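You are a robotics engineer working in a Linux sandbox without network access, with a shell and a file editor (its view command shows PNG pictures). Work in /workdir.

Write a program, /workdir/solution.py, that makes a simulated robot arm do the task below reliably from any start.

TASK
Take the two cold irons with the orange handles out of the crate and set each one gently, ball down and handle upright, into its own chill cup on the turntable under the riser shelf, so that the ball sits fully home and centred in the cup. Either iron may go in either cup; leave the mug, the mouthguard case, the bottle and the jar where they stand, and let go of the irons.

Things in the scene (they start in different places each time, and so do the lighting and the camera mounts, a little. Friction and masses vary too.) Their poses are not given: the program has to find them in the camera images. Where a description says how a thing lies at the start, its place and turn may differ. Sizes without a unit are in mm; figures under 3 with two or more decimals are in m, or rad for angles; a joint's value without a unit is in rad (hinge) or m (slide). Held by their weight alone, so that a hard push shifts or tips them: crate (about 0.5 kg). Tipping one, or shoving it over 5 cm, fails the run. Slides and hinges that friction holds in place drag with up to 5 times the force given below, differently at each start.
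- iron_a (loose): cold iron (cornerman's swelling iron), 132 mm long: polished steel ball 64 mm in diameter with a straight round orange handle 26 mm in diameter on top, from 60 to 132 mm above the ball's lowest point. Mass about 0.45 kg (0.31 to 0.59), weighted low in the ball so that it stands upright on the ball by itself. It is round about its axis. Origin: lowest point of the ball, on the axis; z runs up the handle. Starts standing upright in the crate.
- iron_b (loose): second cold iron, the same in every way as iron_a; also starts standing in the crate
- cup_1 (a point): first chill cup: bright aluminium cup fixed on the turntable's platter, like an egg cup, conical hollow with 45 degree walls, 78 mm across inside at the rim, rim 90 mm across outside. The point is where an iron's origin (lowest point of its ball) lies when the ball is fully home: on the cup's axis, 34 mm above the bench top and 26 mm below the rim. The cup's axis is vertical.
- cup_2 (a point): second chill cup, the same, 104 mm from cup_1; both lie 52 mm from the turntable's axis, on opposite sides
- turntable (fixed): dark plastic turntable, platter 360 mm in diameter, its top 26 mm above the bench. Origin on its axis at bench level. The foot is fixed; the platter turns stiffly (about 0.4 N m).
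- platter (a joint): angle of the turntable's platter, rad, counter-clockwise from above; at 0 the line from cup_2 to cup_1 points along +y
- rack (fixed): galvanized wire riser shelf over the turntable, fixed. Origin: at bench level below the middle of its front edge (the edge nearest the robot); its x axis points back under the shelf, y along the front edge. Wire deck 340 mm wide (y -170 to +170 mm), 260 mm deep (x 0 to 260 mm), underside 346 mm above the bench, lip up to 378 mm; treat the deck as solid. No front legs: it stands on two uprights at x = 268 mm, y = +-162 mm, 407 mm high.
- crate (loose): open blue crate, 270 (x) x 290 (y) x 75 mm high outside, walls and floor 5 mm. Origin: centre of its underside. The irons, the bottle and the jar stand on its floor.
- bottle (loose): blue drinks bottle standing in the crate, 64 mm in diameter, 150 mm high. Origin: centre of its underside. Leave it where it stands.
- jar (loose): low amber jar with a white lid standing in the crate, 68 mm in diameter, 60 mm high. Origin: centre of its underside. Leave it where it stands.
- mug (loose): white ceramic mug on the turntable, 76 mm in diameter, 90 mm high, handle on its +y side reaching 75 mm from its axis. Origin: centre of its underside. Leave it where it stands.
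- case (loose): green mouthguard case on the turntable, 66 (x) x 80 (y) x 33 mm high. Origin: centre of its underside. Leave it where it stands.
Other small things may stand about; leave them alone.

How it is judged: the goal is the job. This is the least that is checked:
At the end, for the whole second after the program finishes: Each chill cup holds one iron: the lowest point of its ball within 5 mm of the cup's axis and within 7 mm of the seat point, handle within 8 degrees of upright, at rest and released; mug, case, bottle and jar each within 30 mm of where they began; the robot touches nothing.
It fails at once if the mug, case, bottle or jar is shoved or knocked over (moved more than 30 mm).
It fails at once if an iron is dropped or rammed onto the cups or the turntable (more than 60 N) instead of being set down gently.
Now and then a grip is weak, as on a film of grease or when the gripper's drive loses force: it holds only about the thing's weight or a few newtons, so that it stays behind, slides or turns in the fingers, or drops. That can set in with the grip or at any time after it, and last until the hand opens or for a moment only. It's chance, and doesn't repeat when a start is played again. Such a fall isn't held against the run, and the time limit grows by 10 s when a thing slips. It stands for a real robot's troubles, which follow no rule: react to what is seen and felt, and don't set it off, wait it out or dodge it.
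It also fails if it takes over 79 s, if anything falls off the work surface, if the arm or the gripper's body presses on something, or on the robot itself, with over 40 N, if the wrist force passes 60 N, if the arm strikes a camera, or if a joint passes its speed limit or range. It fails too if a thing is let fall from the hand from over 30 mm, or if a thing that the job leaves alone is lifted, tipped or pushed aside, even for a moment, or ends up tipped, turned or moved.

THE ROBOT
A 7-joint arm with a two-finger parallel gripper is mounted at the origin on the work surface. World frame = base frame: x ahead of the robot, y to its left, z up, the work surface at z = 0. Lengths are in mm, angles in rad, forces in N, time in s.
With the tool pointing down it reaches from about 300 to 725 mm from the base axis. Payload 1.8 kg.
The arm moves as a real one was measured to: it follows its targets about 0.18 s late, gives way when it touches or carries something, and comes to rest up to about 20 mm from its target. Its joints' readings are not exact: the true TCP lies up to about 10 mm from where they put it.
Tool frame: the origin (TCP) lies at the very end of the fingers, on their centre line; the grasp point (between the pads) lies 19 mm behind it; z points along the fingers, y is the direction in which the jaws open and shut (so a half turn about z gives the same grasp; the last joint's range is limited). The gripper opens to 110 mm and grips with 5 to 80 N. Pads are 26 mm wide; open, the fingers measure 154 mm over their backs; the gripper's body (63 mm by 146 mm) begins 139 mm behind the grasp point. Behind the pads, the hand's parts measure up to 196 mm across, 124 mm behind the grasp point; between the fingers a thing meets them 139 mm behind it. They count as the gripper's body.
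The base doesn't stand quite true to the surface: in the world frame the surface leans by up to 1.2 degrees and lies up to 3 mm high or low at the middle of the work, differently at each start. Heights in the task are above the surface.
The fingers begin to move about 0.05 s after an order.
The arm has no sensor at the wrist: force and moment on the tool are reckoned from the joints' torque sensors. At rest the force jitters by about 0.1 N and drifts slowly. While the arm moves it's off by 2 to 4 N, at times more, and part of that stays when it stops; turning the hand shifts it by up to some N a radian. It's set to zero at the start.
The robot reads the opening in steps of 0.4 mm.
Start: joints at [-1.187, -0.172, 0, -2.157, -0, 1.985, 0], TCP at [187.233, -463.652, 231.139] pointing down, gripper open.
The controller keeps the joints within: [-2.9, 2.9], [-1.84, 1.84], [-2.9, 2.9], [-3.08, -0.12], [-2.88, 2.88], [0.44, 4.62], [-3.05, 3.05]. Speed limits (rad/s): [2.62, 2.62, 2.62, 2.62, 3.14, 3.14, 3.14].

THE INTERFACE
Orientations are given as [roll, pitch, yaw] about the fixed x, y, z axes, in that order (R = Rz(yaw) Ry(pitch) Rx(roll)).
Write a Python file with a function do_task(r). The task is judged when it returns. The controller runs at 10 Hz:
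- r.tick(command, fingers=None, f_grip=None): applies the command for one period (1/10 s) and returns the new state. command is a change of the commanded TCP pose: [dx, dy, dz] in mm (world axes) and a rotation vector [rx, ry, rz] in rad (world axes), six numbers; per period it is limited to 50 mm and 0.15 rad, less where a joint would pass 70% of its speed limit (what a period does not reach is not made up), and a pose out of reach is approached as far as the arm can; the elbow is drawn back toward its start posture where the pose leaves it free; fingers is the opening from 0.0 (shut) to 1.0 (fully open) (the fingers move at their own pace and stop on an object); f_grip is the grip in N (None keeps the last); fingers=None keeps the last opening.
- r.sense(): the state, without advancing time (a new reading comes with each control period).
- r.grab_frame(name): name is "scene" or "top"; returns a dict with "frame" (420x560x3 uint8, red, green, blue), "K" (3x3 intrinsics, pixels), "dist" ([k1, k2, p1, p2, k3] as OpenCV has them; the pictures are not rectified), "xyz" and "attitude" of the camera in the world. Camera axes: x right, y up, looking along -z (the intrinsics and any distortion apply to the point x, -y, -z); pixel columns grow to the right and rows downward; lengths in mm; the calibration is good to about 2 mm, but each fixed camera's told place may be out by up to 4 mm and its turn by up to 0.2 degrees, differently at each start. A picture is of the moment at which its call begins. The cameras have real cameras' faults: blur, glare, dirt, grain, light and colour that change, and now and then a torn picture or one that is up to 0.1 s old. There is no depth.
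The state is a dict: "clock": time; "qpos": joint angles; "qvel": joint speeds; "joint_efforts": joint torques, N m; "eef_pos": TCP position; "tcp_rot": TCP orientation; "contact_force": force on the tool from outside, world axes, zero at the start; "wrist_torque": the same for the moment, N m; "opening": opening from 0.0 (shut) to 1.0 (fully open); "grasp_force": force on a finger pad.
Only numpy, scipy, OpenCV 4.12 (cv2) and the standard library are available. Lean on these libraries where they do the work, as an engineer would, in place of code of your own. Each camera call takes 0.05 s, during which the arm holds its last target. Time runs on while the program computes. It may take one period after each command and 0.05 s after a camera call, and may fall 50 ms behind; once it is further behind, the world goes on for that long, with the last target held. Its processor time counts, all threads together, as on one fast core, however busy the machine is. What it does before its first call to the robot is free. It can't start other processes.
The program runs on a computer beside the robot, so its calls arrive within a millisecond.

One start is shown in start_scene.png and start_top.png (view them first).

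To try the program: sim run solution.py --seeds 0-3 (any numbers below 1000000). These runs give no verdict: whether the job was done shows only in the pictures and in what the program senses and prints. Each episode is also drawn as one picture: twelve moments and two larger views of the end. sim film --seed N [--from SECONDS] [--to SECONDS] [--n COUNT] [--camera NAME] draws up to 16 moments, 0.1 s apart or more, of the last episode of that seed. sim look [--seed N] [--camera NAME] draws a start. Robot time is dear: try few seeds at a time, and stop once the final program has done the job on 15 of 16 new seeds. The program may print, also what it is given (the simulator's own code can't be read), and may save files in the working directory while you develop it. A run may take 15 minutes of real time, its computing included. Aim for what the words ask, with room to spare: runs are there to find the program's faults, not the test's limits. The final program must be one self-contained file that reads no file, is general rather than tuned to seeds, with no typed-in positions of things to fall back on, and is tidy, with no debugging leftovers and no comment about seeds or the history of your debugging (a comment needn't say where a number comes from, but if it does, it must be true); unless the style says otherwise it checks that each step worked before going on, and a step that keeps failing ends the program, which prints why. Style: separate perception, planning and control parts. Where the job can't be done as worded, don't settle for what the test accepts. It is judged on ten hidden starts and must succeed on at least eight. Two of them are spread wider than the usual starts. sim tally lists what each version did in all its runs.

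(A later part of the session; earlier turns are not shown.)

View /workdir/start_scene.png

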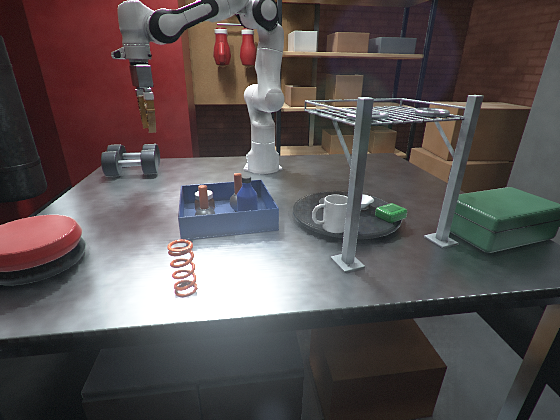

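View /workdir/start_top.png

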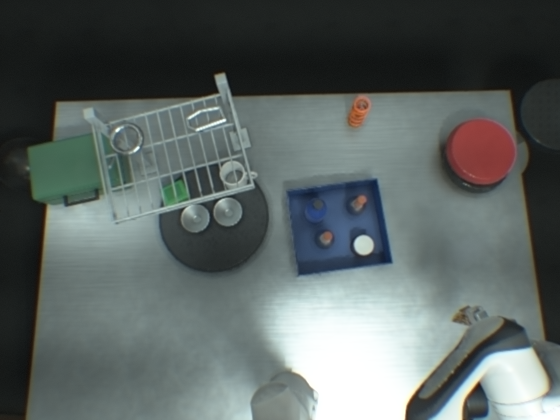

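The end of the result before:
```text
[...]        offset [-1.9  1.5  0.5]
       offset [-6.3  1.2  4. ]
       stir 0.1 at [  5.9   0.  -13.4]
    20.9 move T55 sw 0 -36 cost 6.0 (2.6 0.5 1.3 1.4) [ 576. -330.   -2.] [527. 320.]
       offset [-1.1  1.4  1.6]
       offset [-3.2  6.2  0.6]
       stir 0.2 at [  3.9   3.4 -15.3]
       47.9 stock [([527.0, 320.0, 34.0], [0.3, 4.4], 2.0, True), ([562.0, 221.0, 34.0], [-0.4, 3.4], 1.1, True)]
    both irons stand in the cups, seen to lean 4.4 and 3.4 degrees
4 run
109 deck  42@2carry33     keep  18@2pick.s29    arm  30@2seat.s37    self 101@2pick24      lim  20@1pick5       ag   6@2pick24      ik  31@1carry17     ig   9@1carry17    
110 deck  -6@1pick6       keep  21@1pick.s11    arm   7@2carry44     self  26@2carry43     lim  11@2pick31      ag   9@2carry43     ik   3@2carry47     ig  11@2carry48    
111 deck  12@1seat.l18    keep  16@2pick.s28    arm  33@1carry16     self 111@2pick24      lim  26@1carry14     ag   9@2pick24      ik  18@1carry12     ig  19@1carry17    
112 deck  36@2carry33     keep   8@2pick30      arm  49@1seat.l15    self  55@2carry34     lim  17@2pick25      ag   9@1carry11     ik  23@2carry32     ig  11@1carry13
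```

```bash
cd /workdir/dev; cat act.py; python3 show.py 110 '^1pick$' | head -60; python3 show.py 110 '^1seat' 
```

```bash
cd /workdir/dev; ls -t /workdir/*.png /workdir/dev/*.png | head -8; grep drawn log | head -3; cat show.py
```

```text
import sys,pickle
exec(open('p_head.py').read()+open('p_perc.py').read()+open('p_plan.py').read())
L=[]
def shortfall(m,w): L.append(m.reshape(m.shape[1],-1).min(1));return np.zeros(1)
for s in eval(sys.argv[1]):
  LOG,FR,MV,sc=pickle.load(open(f'log{s}.pkl','rb'))[:4];sc=Scene(**sc)
  Q=np.array([l[3]['qpos'] for l in LOG]);J,g,R=jacobian(Q);T=np.array([l[3]['clock'] for l in LOG])
  ob=Obstacles(sc,[]);S=np.vstack([FINGER_SPHERES,BODY_SPHERES]);P=coordinates(g[:,None]+S[:,:3]@R.transpose(0,2,1))
  L.clear();arm_cost(ob,Q[None],np.zeros((1,len(Q))),np.linalg.svd(J)[1][None,:,-1])
  held=np.array([l[3]['grasp_force']>5 and 'carry' in l[0] for l in LOG]);IP=coordinates(g[:,None]+IRON_SPHERES[:,:3])
  M=dict(deck=(ob.rack_gap(P)-S[:,3]).min(1),keep=(ob.keeper_gap(P)-S[:,3]).min(1),arm=L[0],self=L[1],lim=L[2]*100,ag=L[3]*100,ik=np.where(held,(ob.keeper_gap(IP)-IRON_SPHERES[:,3]).min(1),999),ig=np.where(held,ob.ground_gap(IP[...,0])-32,999))
  print(s,' '.join('%s %3.0f@%-12s'%(k,v.min(),LOG[v.argmin()][0][:7]+'%.0f'%T[v.argmin()]) for k,v in M.items()))
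2.7 1pick g [ 187.3 -463.7  248.7] err [-2.4 -2.2 -1.0] [ 0.2  0.1 -0.6] F [-0.0  0.1  0.1] M [0.0 0.0 0.1] o 100.9 0
2.8 1pick g [ 187.3 -463.7  248.7] err [-7.1 -6.5 -3.0] [ 0.4  0.2 -1.7] F [-0.3 -0.2  0.1] M [ 0.0  0.3 -0.0] o 72.2 0
2.9 1pick g [ 188.6 -463.2  248.7] err [-12.9 -12.5  -6.1] [ 0.6  0.3 -3.1] F [-0.4  0.1  0.7] M [-1.8  1.9 -0.0] o 66.9 0
3.0 1pick g [ 193.4 -461.3  249.0] err [-17.4 -19.4  -9.8] [ 0.9  0.5 -4.4] F [-1.7 -0.6 -1.0] M [ 0.5 -0.9 -1.0] o 66.2 0
3.1 1pick g [ 202.0 -457.5  250.9] err [-19.8 -27.1 -12.9] [ 1.0  0.7 -5.5] F [-0.7 -0.7 -0.4] M [-0.7  0.3 -0.4] o 65.9 0
3.2 1pick g [ 213.7 -450.7  254.8] err [-21.0 -34.4 -15.2] [ 1.0  1.0 -6.5] F [-1.4 -1.0 -1.1] M [ 0.6 -1.9 -1.2] o 65.9 0
3.3 1pick g [ 227.6 -440.2  260.6] err [-21.1 -40.9 -16.7] [ 0.9  1.1 -7.4] F [-0.4 -1.2 -0.5] M [ 0.3  0.0 -0.1] o 65.9 0
3.4 1pick g [ 243.6 -425.7  268.0] err [-18.8 -44.8 -16.9] [ 0.7  1.1 -7.9] F [-0.4 -1.1 -0.1] M [-0.3 -0.3 -0.4] o 65.9 0
3.5 1pick g [ 259.7 -406.9  276.8] err [-15.4 -45.0 -15.8] [ 0.7  1.1 -8.1] F [-0.2 -0.9  0.6] M [ 0.2  0.1 -0.3] o 65.9 0
3.6 1pick g [ 274.5 -385.4  286.4] err [-12.1 -42.9 -13.9] [ 0.6  1.1 -8.0] F [ 0.4  0.0 -0.0] M [0.8 0.5 0.1] o 65.9 0
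3.7 1pick g [ 287.4 -362.8  296.1] err [ -9.6 -40.2 -12.0] [ 0.6  1.1 -7.9] F [ 1.0  0.2 -0.7] M [1.9 1.7 1.0] o 65.9 0
3.8 1pick g [ 298.2 -340.2  305.4] err [ -8.0 -37.7 -10.5] [ 0.5  1.1 -7.8] F [0.8 1.4 0.4] M [-0.9  2.2  0.4] o 65.9 0
3.9 1pick g [ 307.3 -317.8  314.1] err [ -7.0 -35.7  -9.7] [ 0.4  1.1 -7.7] F [ 1.7  2.5 -0.2] M [-2.6  4.1  1.3] o 65.9 0
4.0 1pick g [ 315.0 -295.7  322.4] err [ -6.1 -34.1  -9.4] [ 0.4  1.2 -7.5] F [ 0.4  2.1 -0.7] M [-0.7  2.5  0.4] o 65.9 0
4.1 1pick g [ 321.7 -273.9  330.3] err [ -4.7 -31.5  -8.9] [ 0.3  1.1 -7.2] F [ 0.7  1.2 -0.3] M [0.4 3.6 0.8] o 65.9 0
4.2 1pick g [ 327.2 -252.8  337.8] err [ -3.1 -28.1  -8.1] [ 0.2  1.1 -6.6] F [ 0.7  2.2 -0.2] M [-1.6  3.9  0.9] o 65.9 0
4.3 1pick g [ 331.5 -232.9  345.0] err [ -1.6 -24.5  -7.3] [-0.0  1.1 -6.0] F [-0.0  1.3 -0.9] M [0.8 2.8 0.0] o 65.9 0
4.4 1pick g [ 334.6 -214.4  351.6] err [ -0.5 -21.3  -6.7] [-0.2  1.0 -5.5] F [0.5 2.5 0.1] M [-2.1  4.4  1.2] o 65.9 0
4.5 1pick g [ 336.8 -197.5  357.6] err [  0.4 -19.1  -6.5] [-0.5  1.0 -5.1] F [0.3 2.4 0.7] M [-2.7  3.8  0.7] o 65.9 0
4.6 1pick g [ 338.1 -182.1  363.2] err [  1.1 -18.0  -6.6] [-0.6  1.0 -4.9] F [0.5 2.5 0.9] M [-3.7  4.3  0.9] o 65.9 0
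4.7 1pick g [ 338.7 -167.7  368.6] err [  1.5 -17.9  -7.0] [-0.6  1.0 -4.9] F [1.0 2.4 0.2] M [-3.0  6.1  1.7] o 65.9 0
4.8 1pick g [ 338.7 -153.9  373.9] err [  2.1 -18.6  -7.6] [-0.6  1.0 -5.0] F [ 0.4  3.6 -0.0] M [-5.9  5.2  1.7] o 65.9 0
4.9 1pick g [ 338.3 -140.1  379.4] err [  2.9 -19.8  -8.4] [-0.6  1.0 -5.2] F [0.4 2.8 1.2] M [-6.3  4.8  1.5] o 65.9 0
5.0 1pick g [ 337.5 -125.9  384.8] err [  4.0 -21.2  -9.5] [-0.5  1.0 -5.5] F [0.7 1.5 0.4] M [-3.8  6.2  1.5] o 65.9 0
5.1 1pick g [ 336.0 -110.9  390.2] err [  1.4 -22.9  -8.8] [-0.5  1.0 -6.1] F [-0.8  3.7  0.7] M [-8.1  3.8  1.1] o 65.9 0
5.2 1pick g [334.9 -95.2 395.6] err [ -6.6 -22.2  -3.6] [-0.5  0.7 -6.2] F [0.2 3.2 2.1] M [-8.6  5.9  2.2] o 65.9 0
5.3 1pick g [336.5 -79.1 400.1] err [-12.2 -20.0   1.7] [-0.5  0.1 -5.8] F [-0.7  3.0  1.0] M [-7.0  6.1  1.9] o 65.9 0
5.4 1pick g [340.1 -63.1 401.8] err [-14.5 -16.9   4.1] [-0.5 -0.2 -5.2] F [0.1 3.1 1.1] M [-8.4  4.7  2.1] o 65.9 0
5.5 1pick g [343.2 -47.9 401.2] err [-16.3 -13.4   4.2] [-0.4 -0.1 -4.5] F [ 0.0  3.7 -0.0] M [-8.3  5.9  2.5] o 65.9 0
5.6 1pick g [345.7 -34.2 399.2] err [-17.9 -10.8   2.8] [-0.2  0.2 -3.8] F [-0.3  3.7  0.6] M [-8.9  4.7  2.4] o 65.9 0
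5.7 1pick g [347.9 -22.0 396.2] err [-19.5  -9.5   0.4] [-0.1  0.6 -3.4] F [0.4 4.1 1.2] M [-10.6   5.6   3.6] o 65.9 0
5.8 1pick g [351.4 -11.4 393.4] err [-19.2  -9.8  -1.8] [-0.1  0.9 -3.1] F [-1.5  3.8  1.1] M [-10.7   2.2   2.1] o 65.9 0
5.9 1pick g [355.8  -1.7 391.2] err [-17.7 -10.8  -3.5] [-0.1  0.9 -3.0] F [-1.6  3.6  0.7] M [-10.8   1.9   1.9] o 65.9 0
6.0 1pick g [360.5   8.0 390.0] err [-15.6 -12.0  -4.1] [-0.1  0.9 -2.9] F [-1.0  3.3  0.6] M [-10.4   2.8   2.2] o 65.9 0
6.1 1pick g [365.0  17.8 389.6] err [-13.4 -13.5  -4.0] [-0.1  0.9 -3.0] F [-1.2  4.3  1.1] M [-13.1   1.6   3.0] o 65.9 0
6.2 1pick g [369.2  27.9 389.6] err [-11.3 -15.5  -3.3] [-0.1  0.8 -3.2] F [-1.8  4.8  0.4] M [-13.3   1.2   3.1] o 65.9 0
6.3 1pick g [372.8  38.7 389.7] err [ -9.5 -18.3  -2.5] [-0.2  0.8 -3.6] F [-1.1  4.4  1.7] M [-14.1   0.9   3.4] o 65.9 0
6.4 1pick g [376.0  50.5 389.8] err [ -9.4 -21.3   0.1] [-0.4  0.9 -4.4] F [-1.9  4.9  0.0] M [-14.1   1.5   3.7] o 65.9 0
6.5 1pick g [379.4  63.8 389.5] err [-12.9 -21.7   6.9] [-1.0  1.1 -5.2] F [-2.6  4.3  1.5] M [-13.8  -0.4   3.0] o 65.9 0
6.6 1pick g [384.5  78.2 387.6] err [-17.1 -20.3  15.0] [-1.8  1.2 -5.8] F [-1.1  4.4  1.8] M [-13.6   2.6   4.1] o 65.9 0
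6.7 1pick g [391.9  92.2 383.6] err [-18.8 -20.5  21.6] [-2.2  1.0 -6.2] F [-2.6  5.0  1.3] M [-14.5   0.6   3.9] o 65.9 0
6.8 1pick g [401.5 105.6 377.1] err [-18.6 -22.8  26.3] [-2.4  0.9 -6.7] F [-2.5  5.1  2.1] M [-16.7  -0.9   4.2] o 65.9 0
6.9 1pick g [411.8 119.4 367.4] err [-17.1 -25.5  28.0] [-2.4  0.7 -6.9] F [-3.4  4.9  1.8] M [-17.8  -3.1   3.9] o 65.9 0
7.0 1pick g [421.5 134.3 354.8] err [-15.5 -27.6  26.6] [-2.3  0.6 -6.9] F [-2.1  4.9  2.1] M [-18.7  -2.6   4.0] o 65.9 0
7.1 1pick g [429.6 150.4 339.9] err [-14.8 -29.0  22.9] [-2.2  0.6 -6.8] F [-2.6  2.8  1.8] M [-16.1  -4.0   1.9] o 65.9 0
7.2 1pick g [435.9 167.4 324.7] err [-15.3 -29.9  19.0] [-2.1  0.6 -6.7] F [-2.5  3.4  1.1] M [-17.9  -3.8   3.1] o 65.9 0
7.3 1pick g [441.4 185.3 311.6] err [-15.8 -30.5  16.9] [-2.1  0.6 -6.6] F [-3.3  4.0  1.1] M [-19.5  -5.7   3.5] o 65.9 0
7.4 1pick g [446.9 203.6 300.5] err [-15.4 -29.9  16.2] [-2.0  0.5 -6.2] F [-3.3  4.3  2.1] M [-20.5  -7.0   4.0] o 65.9 0
7.5 1pick g [454.0 221.8 290.3] err [-12.4 -28.4  15.5] [-1.8  0.1 -5.9] F [-3.5  2.7  0.9] M [-17.8  -7.4   2.2] o 65.9 0
7.6 1pick g [462.2 239.4 280.0] err [ -7.4 -26.2  14.0] [-1.6 -0.5 -5.6] F [-5.0  3.9  2.4] M [-19.9 -12.1   2.9] o 65.9 0
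7.7 1pick g [470.4 256.2 269.4] err [ -1.8 -23.8  11.3] [-1.6 -1.1 -5.3] F [-3.2  3.1  1.2] M [-18.6  -9.7   2.1] o 65.9 0
7.8 1pick g [475.7 271.6 259.3] err [  1.5 -21.6   8.5] [-1.5 -1.2 -4.9] F [-3.3  3.5  1.1] M [-19.1 -10.7   2.6] o 65.9 0
7.9 1pick g [479.1 285.4 250.4] err [  3.4 -19.6   6.0] [-1.3 -1.2 -4.3] F [-3.2  3.9  2.0] M [-20.3 -11.9   3.4] o 65.9 0
8.0 1pick g [481.4 298.3 242.9] err [  4.6 -17.2   4.1] [-1.2 -1.0 -3.6] F [-2.9  2.8  2.1] M [-18.7 -12.5   2.5] o 65.9 0
8.1 1pick g [482.9 310.4 236.6] err [  5.4 -14.2   2.6] [-1.1 -0.9 -3.0] F [-1.8  2.0  1.6] M [-17.0 -10.5   1.7] o 65.9 0
8.2 1pick g [483.7 321.5 231.2] err [  5.7 -10.8   1.2] [-0.9 -0.8 -2.3] F [-3.0  2.5  0.9] M [-17.7 -12.3   2.4] o 65.9 0
8.3 1pick g [484.2 331.3 226.6] err [ 5.8 -7.1 -0.1] [-0.8 -0.6 -1.6] F [-3.8  3.2  1.0] M [-18.4 -14.8   3.1] o 65.9 0
8.4 1pick g [484.3 339.7 222.8] err [ 5.7 -3.4 -1.5] [-0.7 -0.5 -1.0] F [-3.7  3.2  1.3] M [-18.2 -15.2   3.0] o 65.9 0
8.5 1pick g [484.4 346.2 219.8] err [ 5.6  0.6 -3.2] [-0.6 -0.4 -0.2] F [-4.5  2.9  1.2] M [-17.3 -16.2   2.8] o 65.9 0
8.9 1pick.settle g [486.0 350.7 217.9] err [ 7.2  5.1 -5.1] [0.1 0.1 0.9] F [-3.7  3.0  2.5] M [-18.2 -16.5   3.3] o 65.9 0
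8.5 1pick g [484.4 346.2 219.8] err [ 5.6  0.6 -3.2] [-0.6 -0.4 -0.2] F [-4.5  2.9  1.2] M [-17.3 -16.2   2.8] o 65.9 0
8.9 1pick.settle g [486.0 350.7 217.9] err [ 7.2  5.1 -5.1] [0.1 0.1 0.9] F [-3.7  3.0  2.5] M [-18.2 -16.5   3.3] o 65.9 0
10.2 1pick g [476.0 345.4 109.9] err [-2.8 -0.2  8.6] [0.2 0.6 0.5] F [-4.1  3.1  1.6] M [-19.2 -16.7   3.8] o 65.9 0
11.1 1pick.settle g [480.4 347.9  98.6] err [ 1.7  2.2 -2.7] [0.5 0.0 0.0] F [-4.3  2.2  1.5] M [-17.4 -16.1   2.4] o 65.9 0
11.7 1pick.set_jaw g [481.5 349.1 100.7] err [ 2.7  3.5 -0.5] [ 0.9 -0.1 -0.1] F [-3.8  2.1  0.8] M [-21.0 -16.3   3.2] o 22.4 80
12.9 1pick g [479.2 345.6 219.9] err [ 0.5 -0.1 -3.1] [ 0.1 -1.1 -0.2] F [-3.1  3.3 -3.8] M [-27.7 -17.9   3.4] o 22.4 80
13.2 1pick.settle g [477.6 345.0 226.0] err [-1.2 -0.7  3.0] [-0.0 -0.7 -0.1] F [-3.2  3.7 -4.1] M [-29.6 -20.0   4.0] o 22.4 80
17.5 1carry g [321.7 -90.2 201.7] err [-7.7 -2.9 -4.3] [-0.3 -0.2  1.4] F [-1.8  4.5 -3.5] M [-31.5  10.6  -1.2] o 22.4 80
17.8 1carry.settle g [328.6 -89.6 201.7] err [-0.8 -2.3 -4.4] [-0.1  0.1  0.5] F [-2.7  4.8 -3.6] M [-30.6  10.7  -1.0] o 22.4 80
19.9 1carry g [ 427.3 -137.0  178.7] err [-6.4  3.5  0.8] [-0.1  0.3  1.3] F [-2.2  5.0 -3.7] M [-24.4  18.1  -3.0] o 22.4 80
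20.0 1seat g [ 431.7 -139.5  177.0] err [-5.3  1.9  2.1] [-0.1  0.3  0.4] F [-1.3  4.2 -3.7] M [-22.9  20.1  -1.9] o 22.4 80
20.1 1seat g [ 435.2 -141.0  175.5] err [-6.2  1.6  4.4] [ 0.1  0.4 -0.2] F [-1.5  4.4 -3.2] M [-23.8  20.0  -2.0] o 22.4 80
20.2 1seat g [ 438.8 -141.8  173.8] err [-7.0  2.0  6.6] [ 0.3  0.5 -0.7] F [-0.9  4.9 -3.0] M [-21.8  17.0  -1.9] o 20.0 62
20.3 1seat g [ 443.0 -142.1  171.7] err [-7.2  2.9  8.5] [ 0.6  0.6 -1.2] F [-2.0  5.0 -3.8] M [-24.2  22.1  -1.3] o 18.6 80
20.4 1seat g [ 447.1 -142.5  168.3] err [-6.8  3.6  8.4] [ 0.8  0.7 -1.4] F [-1.6  3.7 -3.4] M [-21.5  19.8  -2.0] o 18.6 80
20.5 1seat g [ 451.4 -143.0  164.7] err [-2.6  3.1  4.8] [ 0.8  0.7 -1.4] F [-0.4  4.1 -4.4] M [-21.2  21.1  -1.1] o 18.6 80
20.6 1seat.settle g [ 454.5 -143.9  160.9] err [0.5 2.2 1.1] [ 0.8  0.9 -1.2] F [-0.3  3.1 -4.5] M [-19.9  20.8  -1.3] o 18.6 80
20.7 1seat.settle g [ 456.0 -145.0  158.0] err [ 2.0  1.1 -1.9] [ 0.7  1.0 -1.0] F [-0.6  2.9 -4.2] M [-20.7  21.0  -1.2] o 18.6 80
20.8 1seat.settle g [ 456.9 -145.8  156.4] err [ 2.9  0.3 -3.5] [ 0.5  0.9 -0.7] F [-0.7  3.0 -4.4] M [-20.3  20.6  -1.5] o 18.6 80
20.9 1seat.settle g [ 457.4 -146.1  156.0] err [ 3.4 -0.0 -3.9] [ 0.3  0.8 -0.5] F [-1.3  2.7 -4.0] M [-20.3  20.0  -2.0] o 18.6 80
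21.0 1seat.settle g [ 457.7 -146.1  156.2] err [ 3.7 -0.0 -3.7] [ 0.2  0.6 -0.2] F [-1.3  2.9 -4.3] M [-19.1  19.9  -1.6] o 18.6 80
21.1 1seat g [ 457.8 -146.1  156.3] err [ 3.8 -0.0 -3.6] [ 0.1  0.5 -0.1] F [-1.6  2.8 -4.2] M [-19.3  19.8  -2.1] o 18.6 80
21.2 1seat g [ 457.9 -146.1  156.4] err [ 3.9  0.0 -3.5] [0.0 0.4 0.0] F [-1.8  3.0 -4.0] M [-19.7  19.3  -2.2] o 18.6 80
21.3 1seat g [ 458.0 -146.1  156.4] err [ 4.0  0.0 -3.4] [-0.0  0.4  0.0] F [-1.8  3.0 -4.0] M [-19.8  19.3  -2.4] o 18.6 80
21.4 1seat.lower g [ 458.1 -146.1  156.5] err [ 4.1  0.0 -0.9] [-0.0  0.4  0.1] F [-1.8  2.8 -3.9] M [-19.7  19.6  -2.2] o 18.6 80
21.5 1seat.lower g [ 458.5 -146.1  156.8] err [4.5 0.1 1.9] [0.0 0.2 0.1] F [-2.1  2.6 -4.0] M [-19.3  19.5  -2.2] o 18.6 80
21.6 1seat.lower g [ 459.3 -146.0  157.2] err [5.3 0.2 4.8] [ 0.0 -0.0  0.1] F [-1.7  3.1 -3.9] M [-19.7  19.5  -2.1] o 18.6 80
21.7 1seat.lower g [ 459.8 -145.8  156.7] err [5.8 0.4 6.8] [ 0.1 -0.3  0.1] F [-2.4  3.0 -3.3] M [-20.3  18.2  -3.0] o 18.6 80
21.8 1seat.lower g [ 459.9 -145.7  155.1] err [5.9 0.4 7.8] [ 0.1 -0.3  0.1] F [-2.3  3.6 -3.5] M [-21.3  18.7  -3.0] o 18.6 80
21.9 1seat.lower g [ 459.8 -145.9  152.8] err [5.8 0.2 7.9] [ 0.1 -0.3  0.1] F [-2.5  3.8 -3.7] M [-21.3  18.4  -3.2] o 18.6 80
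22.0 1seat.lower g [ 459.4 -146.2  150.1] err [ 5.4 -0.1  7.8] [ 0.1 -0.3  0.1] F [-1.6  3.9 -3.5] M [-22.0  19.9  -2.1] o 18.6 80
22.1 1seat.lower g [ 459.0 -146.6  147.5] err [ 5.0 -0.5  7.7] [ 0.1 -0.3  0.1] F [-1.8  4.2 -3.7] M [-22.7  20.0  -2.2] o 18.6 80
22.2 1seat.lower g [ 458.6 -147.0  145.1] err [ 4.6 -0.9  7.7] [ 0.1 -0.2  0.1] F [-1.5  4.0 -4.8] M [-20.8  20.3  -2.0] o 18.6 80
22.3 1seat.lower g [ 458.3 -147.4  142.8] err [ 4.3 -1.2  8.0] [ 0.1 -0.2  0.1] F [-1.3  5.1 -3.2] M [-24.5  20.6  -1.7] o 18.6 80
22.4 1seat.lower g [ 458.1 -147.5  140.8] err [ 4.1 -1.4  8.4] [ 0.1 -0.3  0.0] F [ 0.5  4.3 -1.9] M [-22.1  17.6  -1.6] o 18.6 80
22.5 1seat.lower g [ 458.6 -147.3  140.1] err [ 4.6 -1.2 10.2] [ 0.2 -0.5  0.0] F [ 0.0  4.3 -2.0] M [-20.6  16.9  -1.7] o 18.6 80
22.6 1seat.lower g [ 459.0 -147.2  139.4] err [ 5.0 -1.1 12.0] [ 0.3 -0.6 -0.0] F [-0.1  4.5 -0.8] M [-21.5  15.7  -1.9] o 18.6 80
22.7 1seat.lower g [ 459.4 -147.0  138.6] err [ 5.7 -1.8 13.8] [ 0.3 -0.8 -0.0] F [0.3 5.2 0.0] M [-21.9  14.1  -1.7] o 18.6 80
22.8 1seat.lower g [ 459.9 -146.7  137.8] err [ 6.2 -2.5 15.4] [ 0.4 -1.0 -0.1] F [ 0.5  5.1 -0.2] M [-20.7  12.9  -2.1] o 18.6 80
22.9 1seat.lower g [ 460.6 -146.1  136.9] err [ 7.0 -2.9 17.0] [ 0.4 -1.1 -0.1] F [0.7 4.4 0.7] M [-19.9  11.5  -2.5] o 18.6 80
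23.0 1seat.lower g [ 461.4 -145.3  135.8] err [ 7.5 -2.8 18.0] [ 0.3 -1.1 -0.1] F [0.9 4.0 1.1] M [-19.2   9.2  -3.4] o 18.6 80
23.1 1seat.lower g [ 462.3 -144.6  134.8] err [ 7.9 -2.6 18.9] [ 0.2 -1.2 -0.1] F [0.8 3.0 1.9] M [-18.7   6.6  -4.7] o 18.6 80
23.2 1seat.lower g [ 463.1 -144.1  134.0] err [ 8.1 -2.2 19.7] [ 0.1 -1.2 -0.2] F [1.1 2.6 2.0] M [-17.6   4.9  -5.3] o 18.6 80
23.3 1seat.lower g [ 463.7 -143.9  133.4] err [ 8.1 -1.9 20.7] [ 0.0 -1.2 -0.2] F [1.3 2.6 3.2] M [-18.5   4.1  -5.1] o 18.6 80
23.4 1seat.lower g [ 464.2 -143.7  133.2] err [ 7.7 -1.7 21.4] [-0.0 -1.2 -0.3] F [1.4 2.5 4.3] M [-17.8   3.8  -4.8] o 18.6 80
23.5 1seat.lower g [ 464.5 -143.6  133.1] err [ 7.0 -1.5 21.9] [-0.1 -1.2 -0.3] F [0.8 2.7 4.6] M [-17.6   4.2  -4.5] o 18.6 80
23.6 1seat.lower g [ 464.8 -143.5  133.0] err [ 6.5 -1.4 22.2] [-0.1 -1.2 -0.2] F [0.2 3.0 5.6] M [-15.8   5.1  -3.1] o 18.6 80
23.7 1seat.stir g [ 465.3 -143.3  132.9] err [ 3.2 -3.0 22.1] [-0.2 -1.2 -0.2] F [-0.6  3.7  6.4] M [-15.7   7.0  -1.7] o 18.6 80
23.8 1seat.stir g [ 466.1 -142.8  132.9] err [ 3.9 -5.2 21.6] [-0.3 -1.2 -0.0] F [-1.7  3.0  7.0] M [-16.8   9.4  -1.5] o 18.6 80
23.9 1seat.stir g [ 467.0 -142.1  132.8] err [ 6.9 -5.1 20.8] [-0.4 -1.1  0.2] F [-2.3  2.4  6.9] M [-15.9  10.9  -1.2] o 18.6 80
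24.0 1seat.stir g [ 467.2 -141.7  132.7] err [ 9.8 -3.6 20.0] [-0.5 -1.1  0.2] F [-2.3  2.7  7.0] M [-15.5  10.7  -1.2] o 18.6 80
24.1 1seat.stir g [ 467.0 -142.3  132.7] err [11.7 -1.7 19.3] [-0.5 -1.1  0.2] F [-2.3  4.4  6.5] M [-12.1   9.9   1.0] o 18.6 80
24.2 1seat.stir g [ 466.8 -143.0  132.7] err [12.4 -0.3 18.8] [-0.6 -1.1  0.1] F [-2.0  5.4  7.0] M [-6.8  8.1  2.8] o 18.6 80
24.3 1seat.stir g [ 466.6 -143.6  132.7] err [11.4  0.9 18.1] [-0.6 -1.1  0.1] F [-2.0  6.0  7.8] M [-1.8  5.6  4.4] o 18.6 80
24.4 1seat.stir g [ 466.5 -144.0  132.7] err [ 9.0  1.5 17.2] [-0.6 -0.9  0.0] F [-1.3  6.3  6.6] M [-2.9  7.3  4.9] o 18.6 80
24.5 1seat.stir g [ 466.4 -144.2  132.9] err [ 6.1  0.8 16.7] [-0.6 -0.7  0.0] F [-0.6  6.1  5.0] M [-6.4  9.5  4.2] o 18.6 80
24.6 1seat.stir g [ 466.6 -144.1  132.9] err [ 3.5 -1.0 17.0] [-0.6 -0.5  0.0] F [-0.5  5.7  3.7] M [-10.3  11.4   2.6] o 18.6 80
24.7 1seat.stir g [ 467.4 -143.7  132.8] err [ 3.9 -4.3 17.7] [-0.6 -0.4  0.0] F [-1.6  5.1  4.5] M [-11.9  13.0   2.5] o 18.6 80
24.8 1seat.stir g [ 468.3 -143.0  132.7] err [ 8.4 -6.1 18.0] [-0.6 -0.3  0.0] F [-2.5  3.8  5.3] M [-13.6  12.4   0.5] o 18.6 80
24.9 1seat.release g [ 468.4 -142.7  132.7] err [ 7.7 -5.9 15.8] [-0.6 -0.3  0.0] F [-2.5  3.8  5.7] M [-14.2  12.1   0.4] o 18.6 80
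25.0 1seat.release g [ 468.3 -142.9  132.6] err [ 6.7 -6.0 13.3] [-0.5 -0.2 -0.0] F [-2.6  3.6  5.8] M [-13.8  10.7   0.0] o 18.6 80
25.1 1seat.release g [ 468.3 -143.0  132.7] err [ 5.8 -5.9 11.0] [-0.5 -0.0 -0.1] F [-2.3  3.7  4.0] M [-15.4  11.3  -0.8] o 18.6 80
25.2 1seat.release g [ 468.2 -143.0  132.7] err [ 5.2 -6.0  9.4] [-0.6  0.2 -0.1] F [-1.3  3.4  2.5] M [-17.3  13.0  -1.3] o 18.6 80
25.3 1seat.release g [ 468.2 -143.0  132.8] err [ 4.5 -6.0  8.5] [-0.6  0.4 -0.1] F [-0.4  3.7  1.0] M [-18.6  14.3  -1.1] o 18.6 80
25.4 1seat.release g [ 468.2 -143.0  132.8] err [ 3.9 -6.2  8.2] [-0.6  0.5 -0.0] F [-0.4  3.9  0.5] M [-19.9  14.6  -1.5] o 18.6 80
25.5 1seat.release g [ 468.2 -142.9  132.8] err [ 3.5 -6.5  8.2] [-0.6  0.6 -0.0] F [-0.5  3.9  0.4] M [-20.6  14.2  -1.9] o 18.6 80
25.6 1seat.release g [ 468.2 -142.9  132.8] err [ 3.0 -6.9  8.2] [-0.6  0.6 -0.0] F [-0.6  3.7  0.4] M [-20.4  14.2  -1.9] o 18.6 80
25.7 1seat.release g [ 468.2 -142.9  132.8] err [ 2.6 -7.1  8.2] [-0.6  0.6 -0.0] F [-0.5  3.7  0.3] M [-20.6  14.4  -1.9] o 18.6 80
25.8 1seat.release g [ 468.2 -142.9  132.8] err [ 2.2 -7.3  8.2] [-0.6  0.6 -0.0] F [-0.4  3.5  0.2] M [-20.7  14.7  -2.0] o 18.6 80
25.9 1seat.release g [ 468.2 -142.9  132.8] err [ 1.8 -7.5  8.3] [-0.6  0.6 -0.0] F [-0.4  3.5  0.3] M [-20.7  14.8  -1.7] o 18.6 80
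26.0 1seat.release g [ 468.2 -142.9  132.8] err [ 1.4 -7.8  8.3] [-0.6  0.6 -0.0] F [-0.7  3.9  0.4] M [-20.3  14.4  -1.8] o 18.6 80
26.1 1seat.release.set_jaw g [ 468.3 -142.9  132.9] err [ 1.5 -7.8  8.3] [-0.6  0.6 -0.0] F [-1.4  4.5  2.3] M [-16.1  12.0  -0.4] o 27.7 0
26.2 1seat.release.set_jaw g [ 469.3 -143.3  133.8] err [ 2.5 -8.2  9.3] [-0.7  0.5 -0.0] F [-1.8  4.4  2.5] M [-17.7  10.3  -2.2] o 58.2 0
26.3 1seat.release.set_jaw g [ 470.3 -143.5  134.7] err [ 3.4 -8.4 10.2] [-0.8  0.4  0.0] F [-2.3  5.1  2.7] M [-19.0   9.1  -2.8] o 65.2 0
26.4 1seat.release.set_jaw g [ 470.7 -143.5  135.1] err [ 3.8 -8.4 10.5] [-0.8  0.3  0.1] F [-2.5  5.2  2.5] M [-19.1   9.2  -2.8] o 65.9 0
26.5 1seat.release.set_jaw g [ 470.7 -143.5  135.1] err [0.0 0.0 0.0] [-0.8  0.3  0.1] F [-2.5  5.2  2.5] M [-18.9   9.5  -2.7] o 65.9 0
26.6 1seat g [ 470.7 -143.6  135.1] err [ 2.5  1.5 -3.4] [-0.8  0.3  0.1] F [-2.4  5.4  2.4] M [-19.0   9.3  -2.7] o 65.9 0
26.7 1seat g [ 470.5 -144.2  135.3] err [  7.3   3.9 -10.1] [-0.7  0.3 -0.0] F [-2.2  5.1  1.8] M [-17.6  10.0  -2.4] o 65.9 0
26.8 1seat g [ 469.5 -145.9  136.0] err [ 12.3   6.0 -17.8] [-0.5  0.5 -0.1] F [-1.8  4.7  0.8] M [-16.2  10.1  -2.2] o 65.9 0
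26.9 1seat g [ 466.4 -149.1  138.7] err [ 15.3   6.3 -23.5] [-0.4  0.8 -0.0] F [-0.5  4.5 -0.5] M [-15.1  12.4  -0.7] o 65.9 0
27.0 1seat g [ 462.2 -153.5  145.0] err [ 17.3   5.5 -25.6] [-0.3  0.9  0.0] F [0.0 5.2 0.8] M [-17.7  13.5  -0.1] o 65.9 0
27.1 1seat g [ 457.8 -158.4  154.8] err [ 19.0   3.9 -24.3] [-0.1  0.8  0.0] F [-0.8  4.6  0.8] M [-16.9  11.9  -1.2] o 65.9 0
27.2 1seat g [ 453.0 -163.5  166.6] err [ 20.1   1.9 -20.4] [-0.0  0.6  0.0] F [-0.9  5.1 -0.0] M [-16.4  12.1  -1.1] o 65.9 0
27.3 1seat g [ 447.7 -168.2  179.0] err [ 19.2  -0.5 -14.0] [ 0.0  0.2 -0.0] F [-0.5  4.0  1.8] M [-16.7  13.1  -0.6] o 65.9 0
27.4 1seat g [ 442.2 -172.0  190.3] err [16.6 -2.8 -6.7] [ 0.1 -0.1 -0.1] F [-1.2  3.7  1.7] M [-16.0  11.6  -1.4] o 65.9 0
27.5 1seat g [ 436.9 -174.3  198.9] err [11.4 -5.0  1.8] [ 0.1 -0.4 -0.1] F [-0.4  5.3  2.2] M [-18.7  13.4  -0.3] o 65.9 0
35.9 2pick g [513.7 246.0 219.3] err [16.3 11.0 -3.7] [-0.9  0.7  1.4] F [-1.9  4.0  1.8] M [-23.4  11.0  -0.5] o 65.9 0
36.2 2pick.settle g [496.8 235.1 221.8] err [-0.7  0.2 -1.2] [ 0.2 -0.2  0.4] F [-1.7  4.0  1.6] M [-23.4  11.2  -1.6] o 65.9 0
37.5 2pick g [489.8 232.8 109.6] err [-7.7 -2.2  8.4] [-0.1  0.2  0.1] F [-2.3  3.5  1.7] M [-22.4   9.7  -3.0] o 65.9 0
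38.4 2pick.settle g [500.8 235.6  96.1] err [ 3.4  0.6 -5.0] [-0.2  0.2  0.0] F [-3.4  4.3  2.3] M [-23.7   8.0  -4.5] o 65.9 0
39.0 2pick.set_jaw g [501.1 235.3  96.2] err [ 3.7  0.4 -4.9] [-0.2  0.2 -0.0] F [-3.8  4.7  1.4] M [-26.7   8.6  -5.5] o 19.6 80
40.2 2pick g [501.7 237.3 223.7] err [4.3 2.4 0.7] [ 0.4 -0.6  0.2] F [-2.2  3.7 -2.1] M [-32.2  17.6  -3.1] o 19.6 80
40.5 2pick.settle g [494.3 236.9 229.9] err [-3.1  1.9  6.9] [ 0.5 -0.5  0.3] F [-1.3  5.0 -2.8] M [-34.5  20.2  -0.7] o 19.6 80
45.5 2carry g [ 520.2 -171.4  177.7] err [ 1.0  3.3 -1.3] [-0.6  0.2  0.3] F [-0.4  4.2 -2.6] M [-6.0 34.6 -6.2] o 19.6 80
45.8 2carry.settle g [ 521.2 -178.7  176.3] err [ 2.0 -4.0 -2.7] [-0.3  0.3 -0.2] F [-0.9  3.7 -2.3] M [-3.7 34.9 -4.3] o 19.6 80
48.1 2carry g [ 450.6 -246.6  175.8] err [1.7 4.2 0.1] [ 0.6  0.1 -1.7] F [-1.2  3.9 -2.7] M [-18.9  31.9  -3.5] o 19.6 80
48.7 2seat g [ 460.3 -247.9  163.5] err [-11.9   1.3   5.8] [1.4 0.5 0.7] F [-1.6  3.7 -3.3] M [-19.7  29.8  -4.4] o 19.6 80
49.2 2seat.settle g [ 473.5 -247.3  157.0] err [ 1.2  1.9 -0.6] [ 0.9 -0.2  0.8] F [-1.9  4.8 -1.8] M [-23.1  30.2  -5.6] o 19.6 80
49.5 2seat g [ 474.4 -249.6  156.3] err [ 2.1 -0.4 -1.4] [ 0.4 -0.2  0.4] F [-1.8  5.3 -2.8] M [-22.3  30.2  -5.5] o 19.6 80
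52.0 2seat.lower g [ 471.1 -251.2  121.5] err [10.9 -1.1 14.4] [-0.3 -0.3 -0.2] F [-5.2  6.0  8.3] M [-5.5 13.1  4.9] o 19.6 80
53.2 2seat.stir g [ 469.0 -251.5  121.2] err [ 9.9 -3.8 22.1] [-0.1 -0.6 -0.2] F [-0.5  3.7  4.6] M [-9.2  6.9 -4.4] o 19.6 80
53.8 2seat.release g [ 469.5 -251.2  121.4] err [ 6.6 -0.1 16.3] [-0.2 -0.6 -0.1] F [-1.6  4.5  2.2] M [-11.6  15.6  -2.9] o 19.6 80
54.3 2seat.release.set_jaw g [ 470.0 -251.6  120.7] err [0.0 0.0 0.0] [-0.1 -0.6 -0.1] F [-1.7  4.5  1.3] M [-14.4  17.3  -4.8] o 65.9 0
55.5 2seat g [ 394.3 -289.8  178.4] err [ 7.5 -7.9 -4.3] [-0.6 -0.1 -0.0] F [-1.0  3.8  1.9] M [-14.1  19.2  -2.9] o 65.9 0
(array([478.8, 345.6,  -1.7]), array([ 444.6, -147.3]), array([478.8, 345.6, 101.3,   2.1,   0.7]), array([ 444.6, -147.3,  137.0,    0.5,    0.7]))
(array([497.4, 235.0,  -1.9]), array([ 468.5, -248.5]), array([497.4, 235.0, 101.1,   0.9,   1.0]), array([ 468.5, -248.5,  137.0,    0.4,    1.0]))
```

```text
/workdir/dev/a.png
/workdir/dev/b1.png
/workdir/dev/b0.png
/workdir/dev/a1.png
/workdir/dev/a0.png
/workdir/dev/b.png
/workdir/dev/m_scene1.png
/workdir/dev/m_scene0.png
seed 109 drawn, picture: /workdir/dev/pics/film_54_109.png
seed 110 drawn, picture: /workdir/dev/pics/film_54_110.png
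seed 111 drawn, picture: /workdir/dev/pics/film_54_111.png
import sys,pickle,re
exec(open('p_head.py').read()+open('p_perc.py').read()+open('p_plan.py').read())
np.set_printoptions(precision=1,suppress=True,linewidth=250,floatmode='fixed')
LOG,FR,MV,sc=pickle.load(open(f'log{sys.argv[1]}.pkl','rb'))[:4]
for i,(t,c,p,s) in enumerate(LOG[:-1]):
    if re.match(sys.argv[2],t) or t!=LOG[i+1][0]:
        p=LOG[i+1][2];R=Rotation.from_euler('xyz',s['tcp_rot']).as_matrix();g=s['eef_pos']-19*R[:,2]
        print('%.1f'%s['clock'],t,'g',g,'err',g-p[:3],np.degrees(Rotation.from_matrix(R@tool_axes(p).T).as_rotvec()),'F',s['contact_force'],'M',np.round(s['wrist_torque']*10,1),'o %.1f %.0f'%(s['opening']*110,s['grasp_force']))
for m in MV: print(m)
```

View /workdir/dev/pics/film_54_110.png

```bash
cd /workdir/dev; cat tpl.py; python3 -c "
import pickle
print(pickle.load(open('log110.pkl','rb'))[3])"
```

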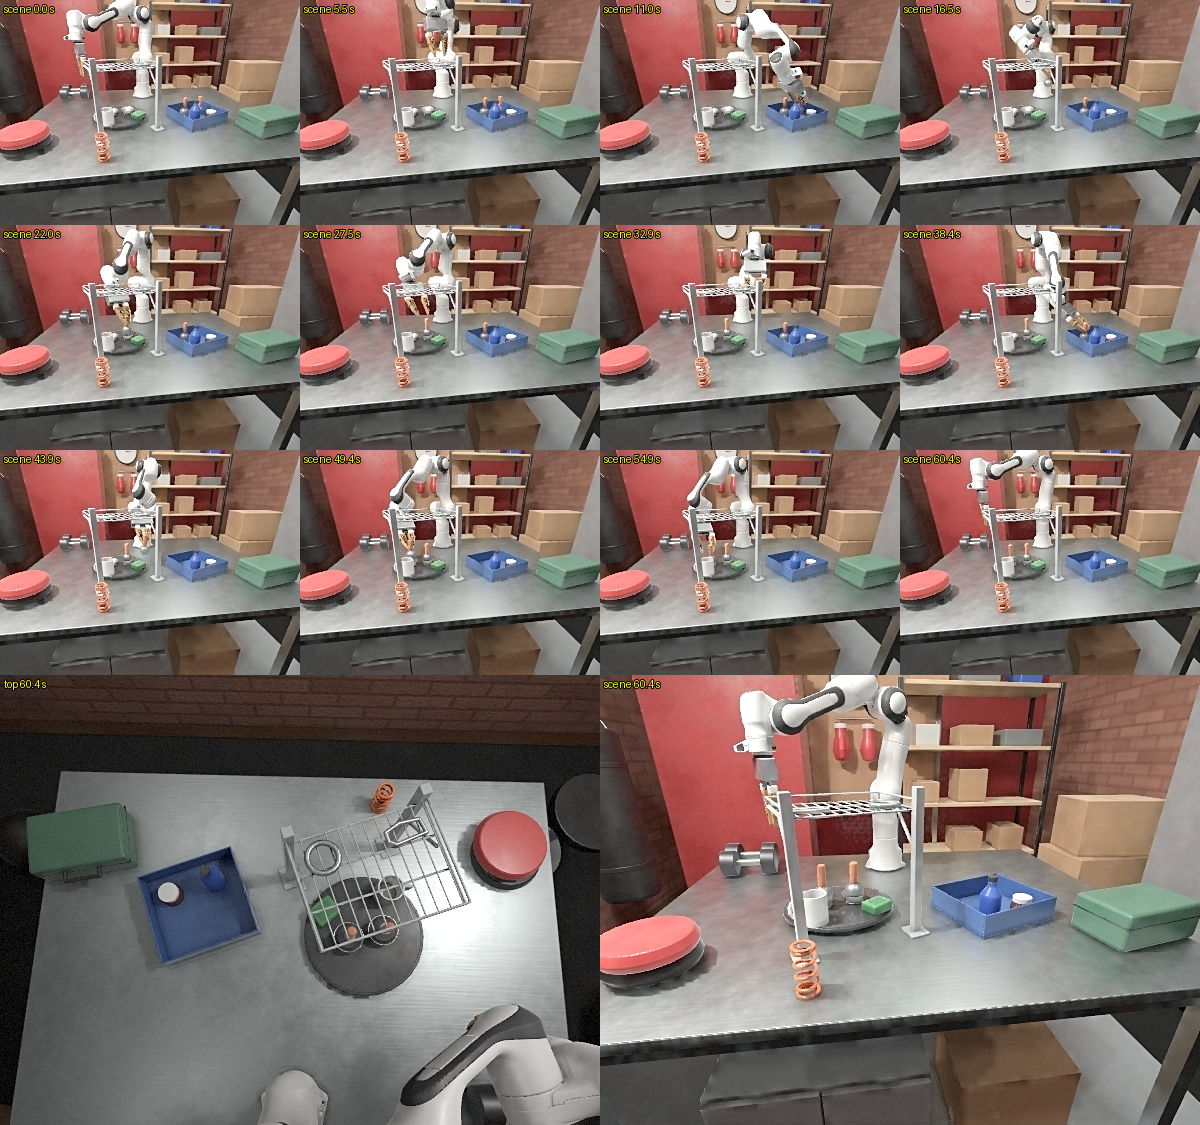

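```text
import sys,time,pickle,os
exec(open('p_head.py').read()+open('p_perc.py').read()+open('p_plan.py').read())
def scn(s):
    if s<24: d=pickle.load(open(f's{s}.pkl','rb'));return survey(View('top',d['top']),View('scene',d['scene']))
    FR=pickle.load(open(f'log{s}.pkl','rb'))[1];return survey(View('top',[f[2] for f in FR[:5]]),View('scene',[f[2] for f in FR[5:10]]))
def one(s):
  scene,irons0=scn(s);out='%3d'%s
  f=first_cup(scene,list(scene.cups));order=[f,[c for c in scene.cups if distance(c,f)>9][0]]
  for cups in (order,order[::-1]):
    done=[];q=REST_POSTURE;at=np.array([187,-463,250,-1.187,0]);irons=list(irons0)
    for cup in cups:
        t=time.process_time();m=plan_move(scene,irons,done,cup,q,at);t=time.process_time()-t
        out+=' | d%3.0f T%.0f s%3.0f %3.0f c%5.1f (%.1f %.1f %.1f %.1f) %.1fs'%(in_frame(cup,scene.rack)[0],*np.degrees([m.pick.pose[4],m.pick.swing,m.place.swing]),m.cost,m.pick.cost,m.place.cost,m.fetch.cost,m.carry.cost,t)
        q=rehearse(Obstacles(scene,[]),m.carry.end_posture,[m.place.risen,m.place.pose,m.place.pose,m.place.clear])[1];irons.remove(m.iron);done.append(Iron(at_height(cup,34.)));at=m.place.clear
    out+=' ||'
  return out
import multiprocessing as mp
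with mp.get_context('fork').Pool(4) as p: print('\n'.join(p.map(one,eval(sys.argv[1]))))
{'turntable': array([ 456.51825259, -197.87247688]), 'cups': array([[ 444.55178194, -147.26809386],
       [ 468.48472325, -248.47685989]]), 'rack': (array([ 429.3531717 , -211.21632865]), np.float64(0.32404212197765464)), 'crate': (array([528.79373859, 296.26079222]), np.float64(0.3674173946912387)), 'bottle': array([610.79373859, 260.26079222]), 'jar': array([564.79373859, 386.26079222]), 'mug': array([ 584.51825259, -261.87247688]), 'case': array([520.51825259, -75.87247688])}
```

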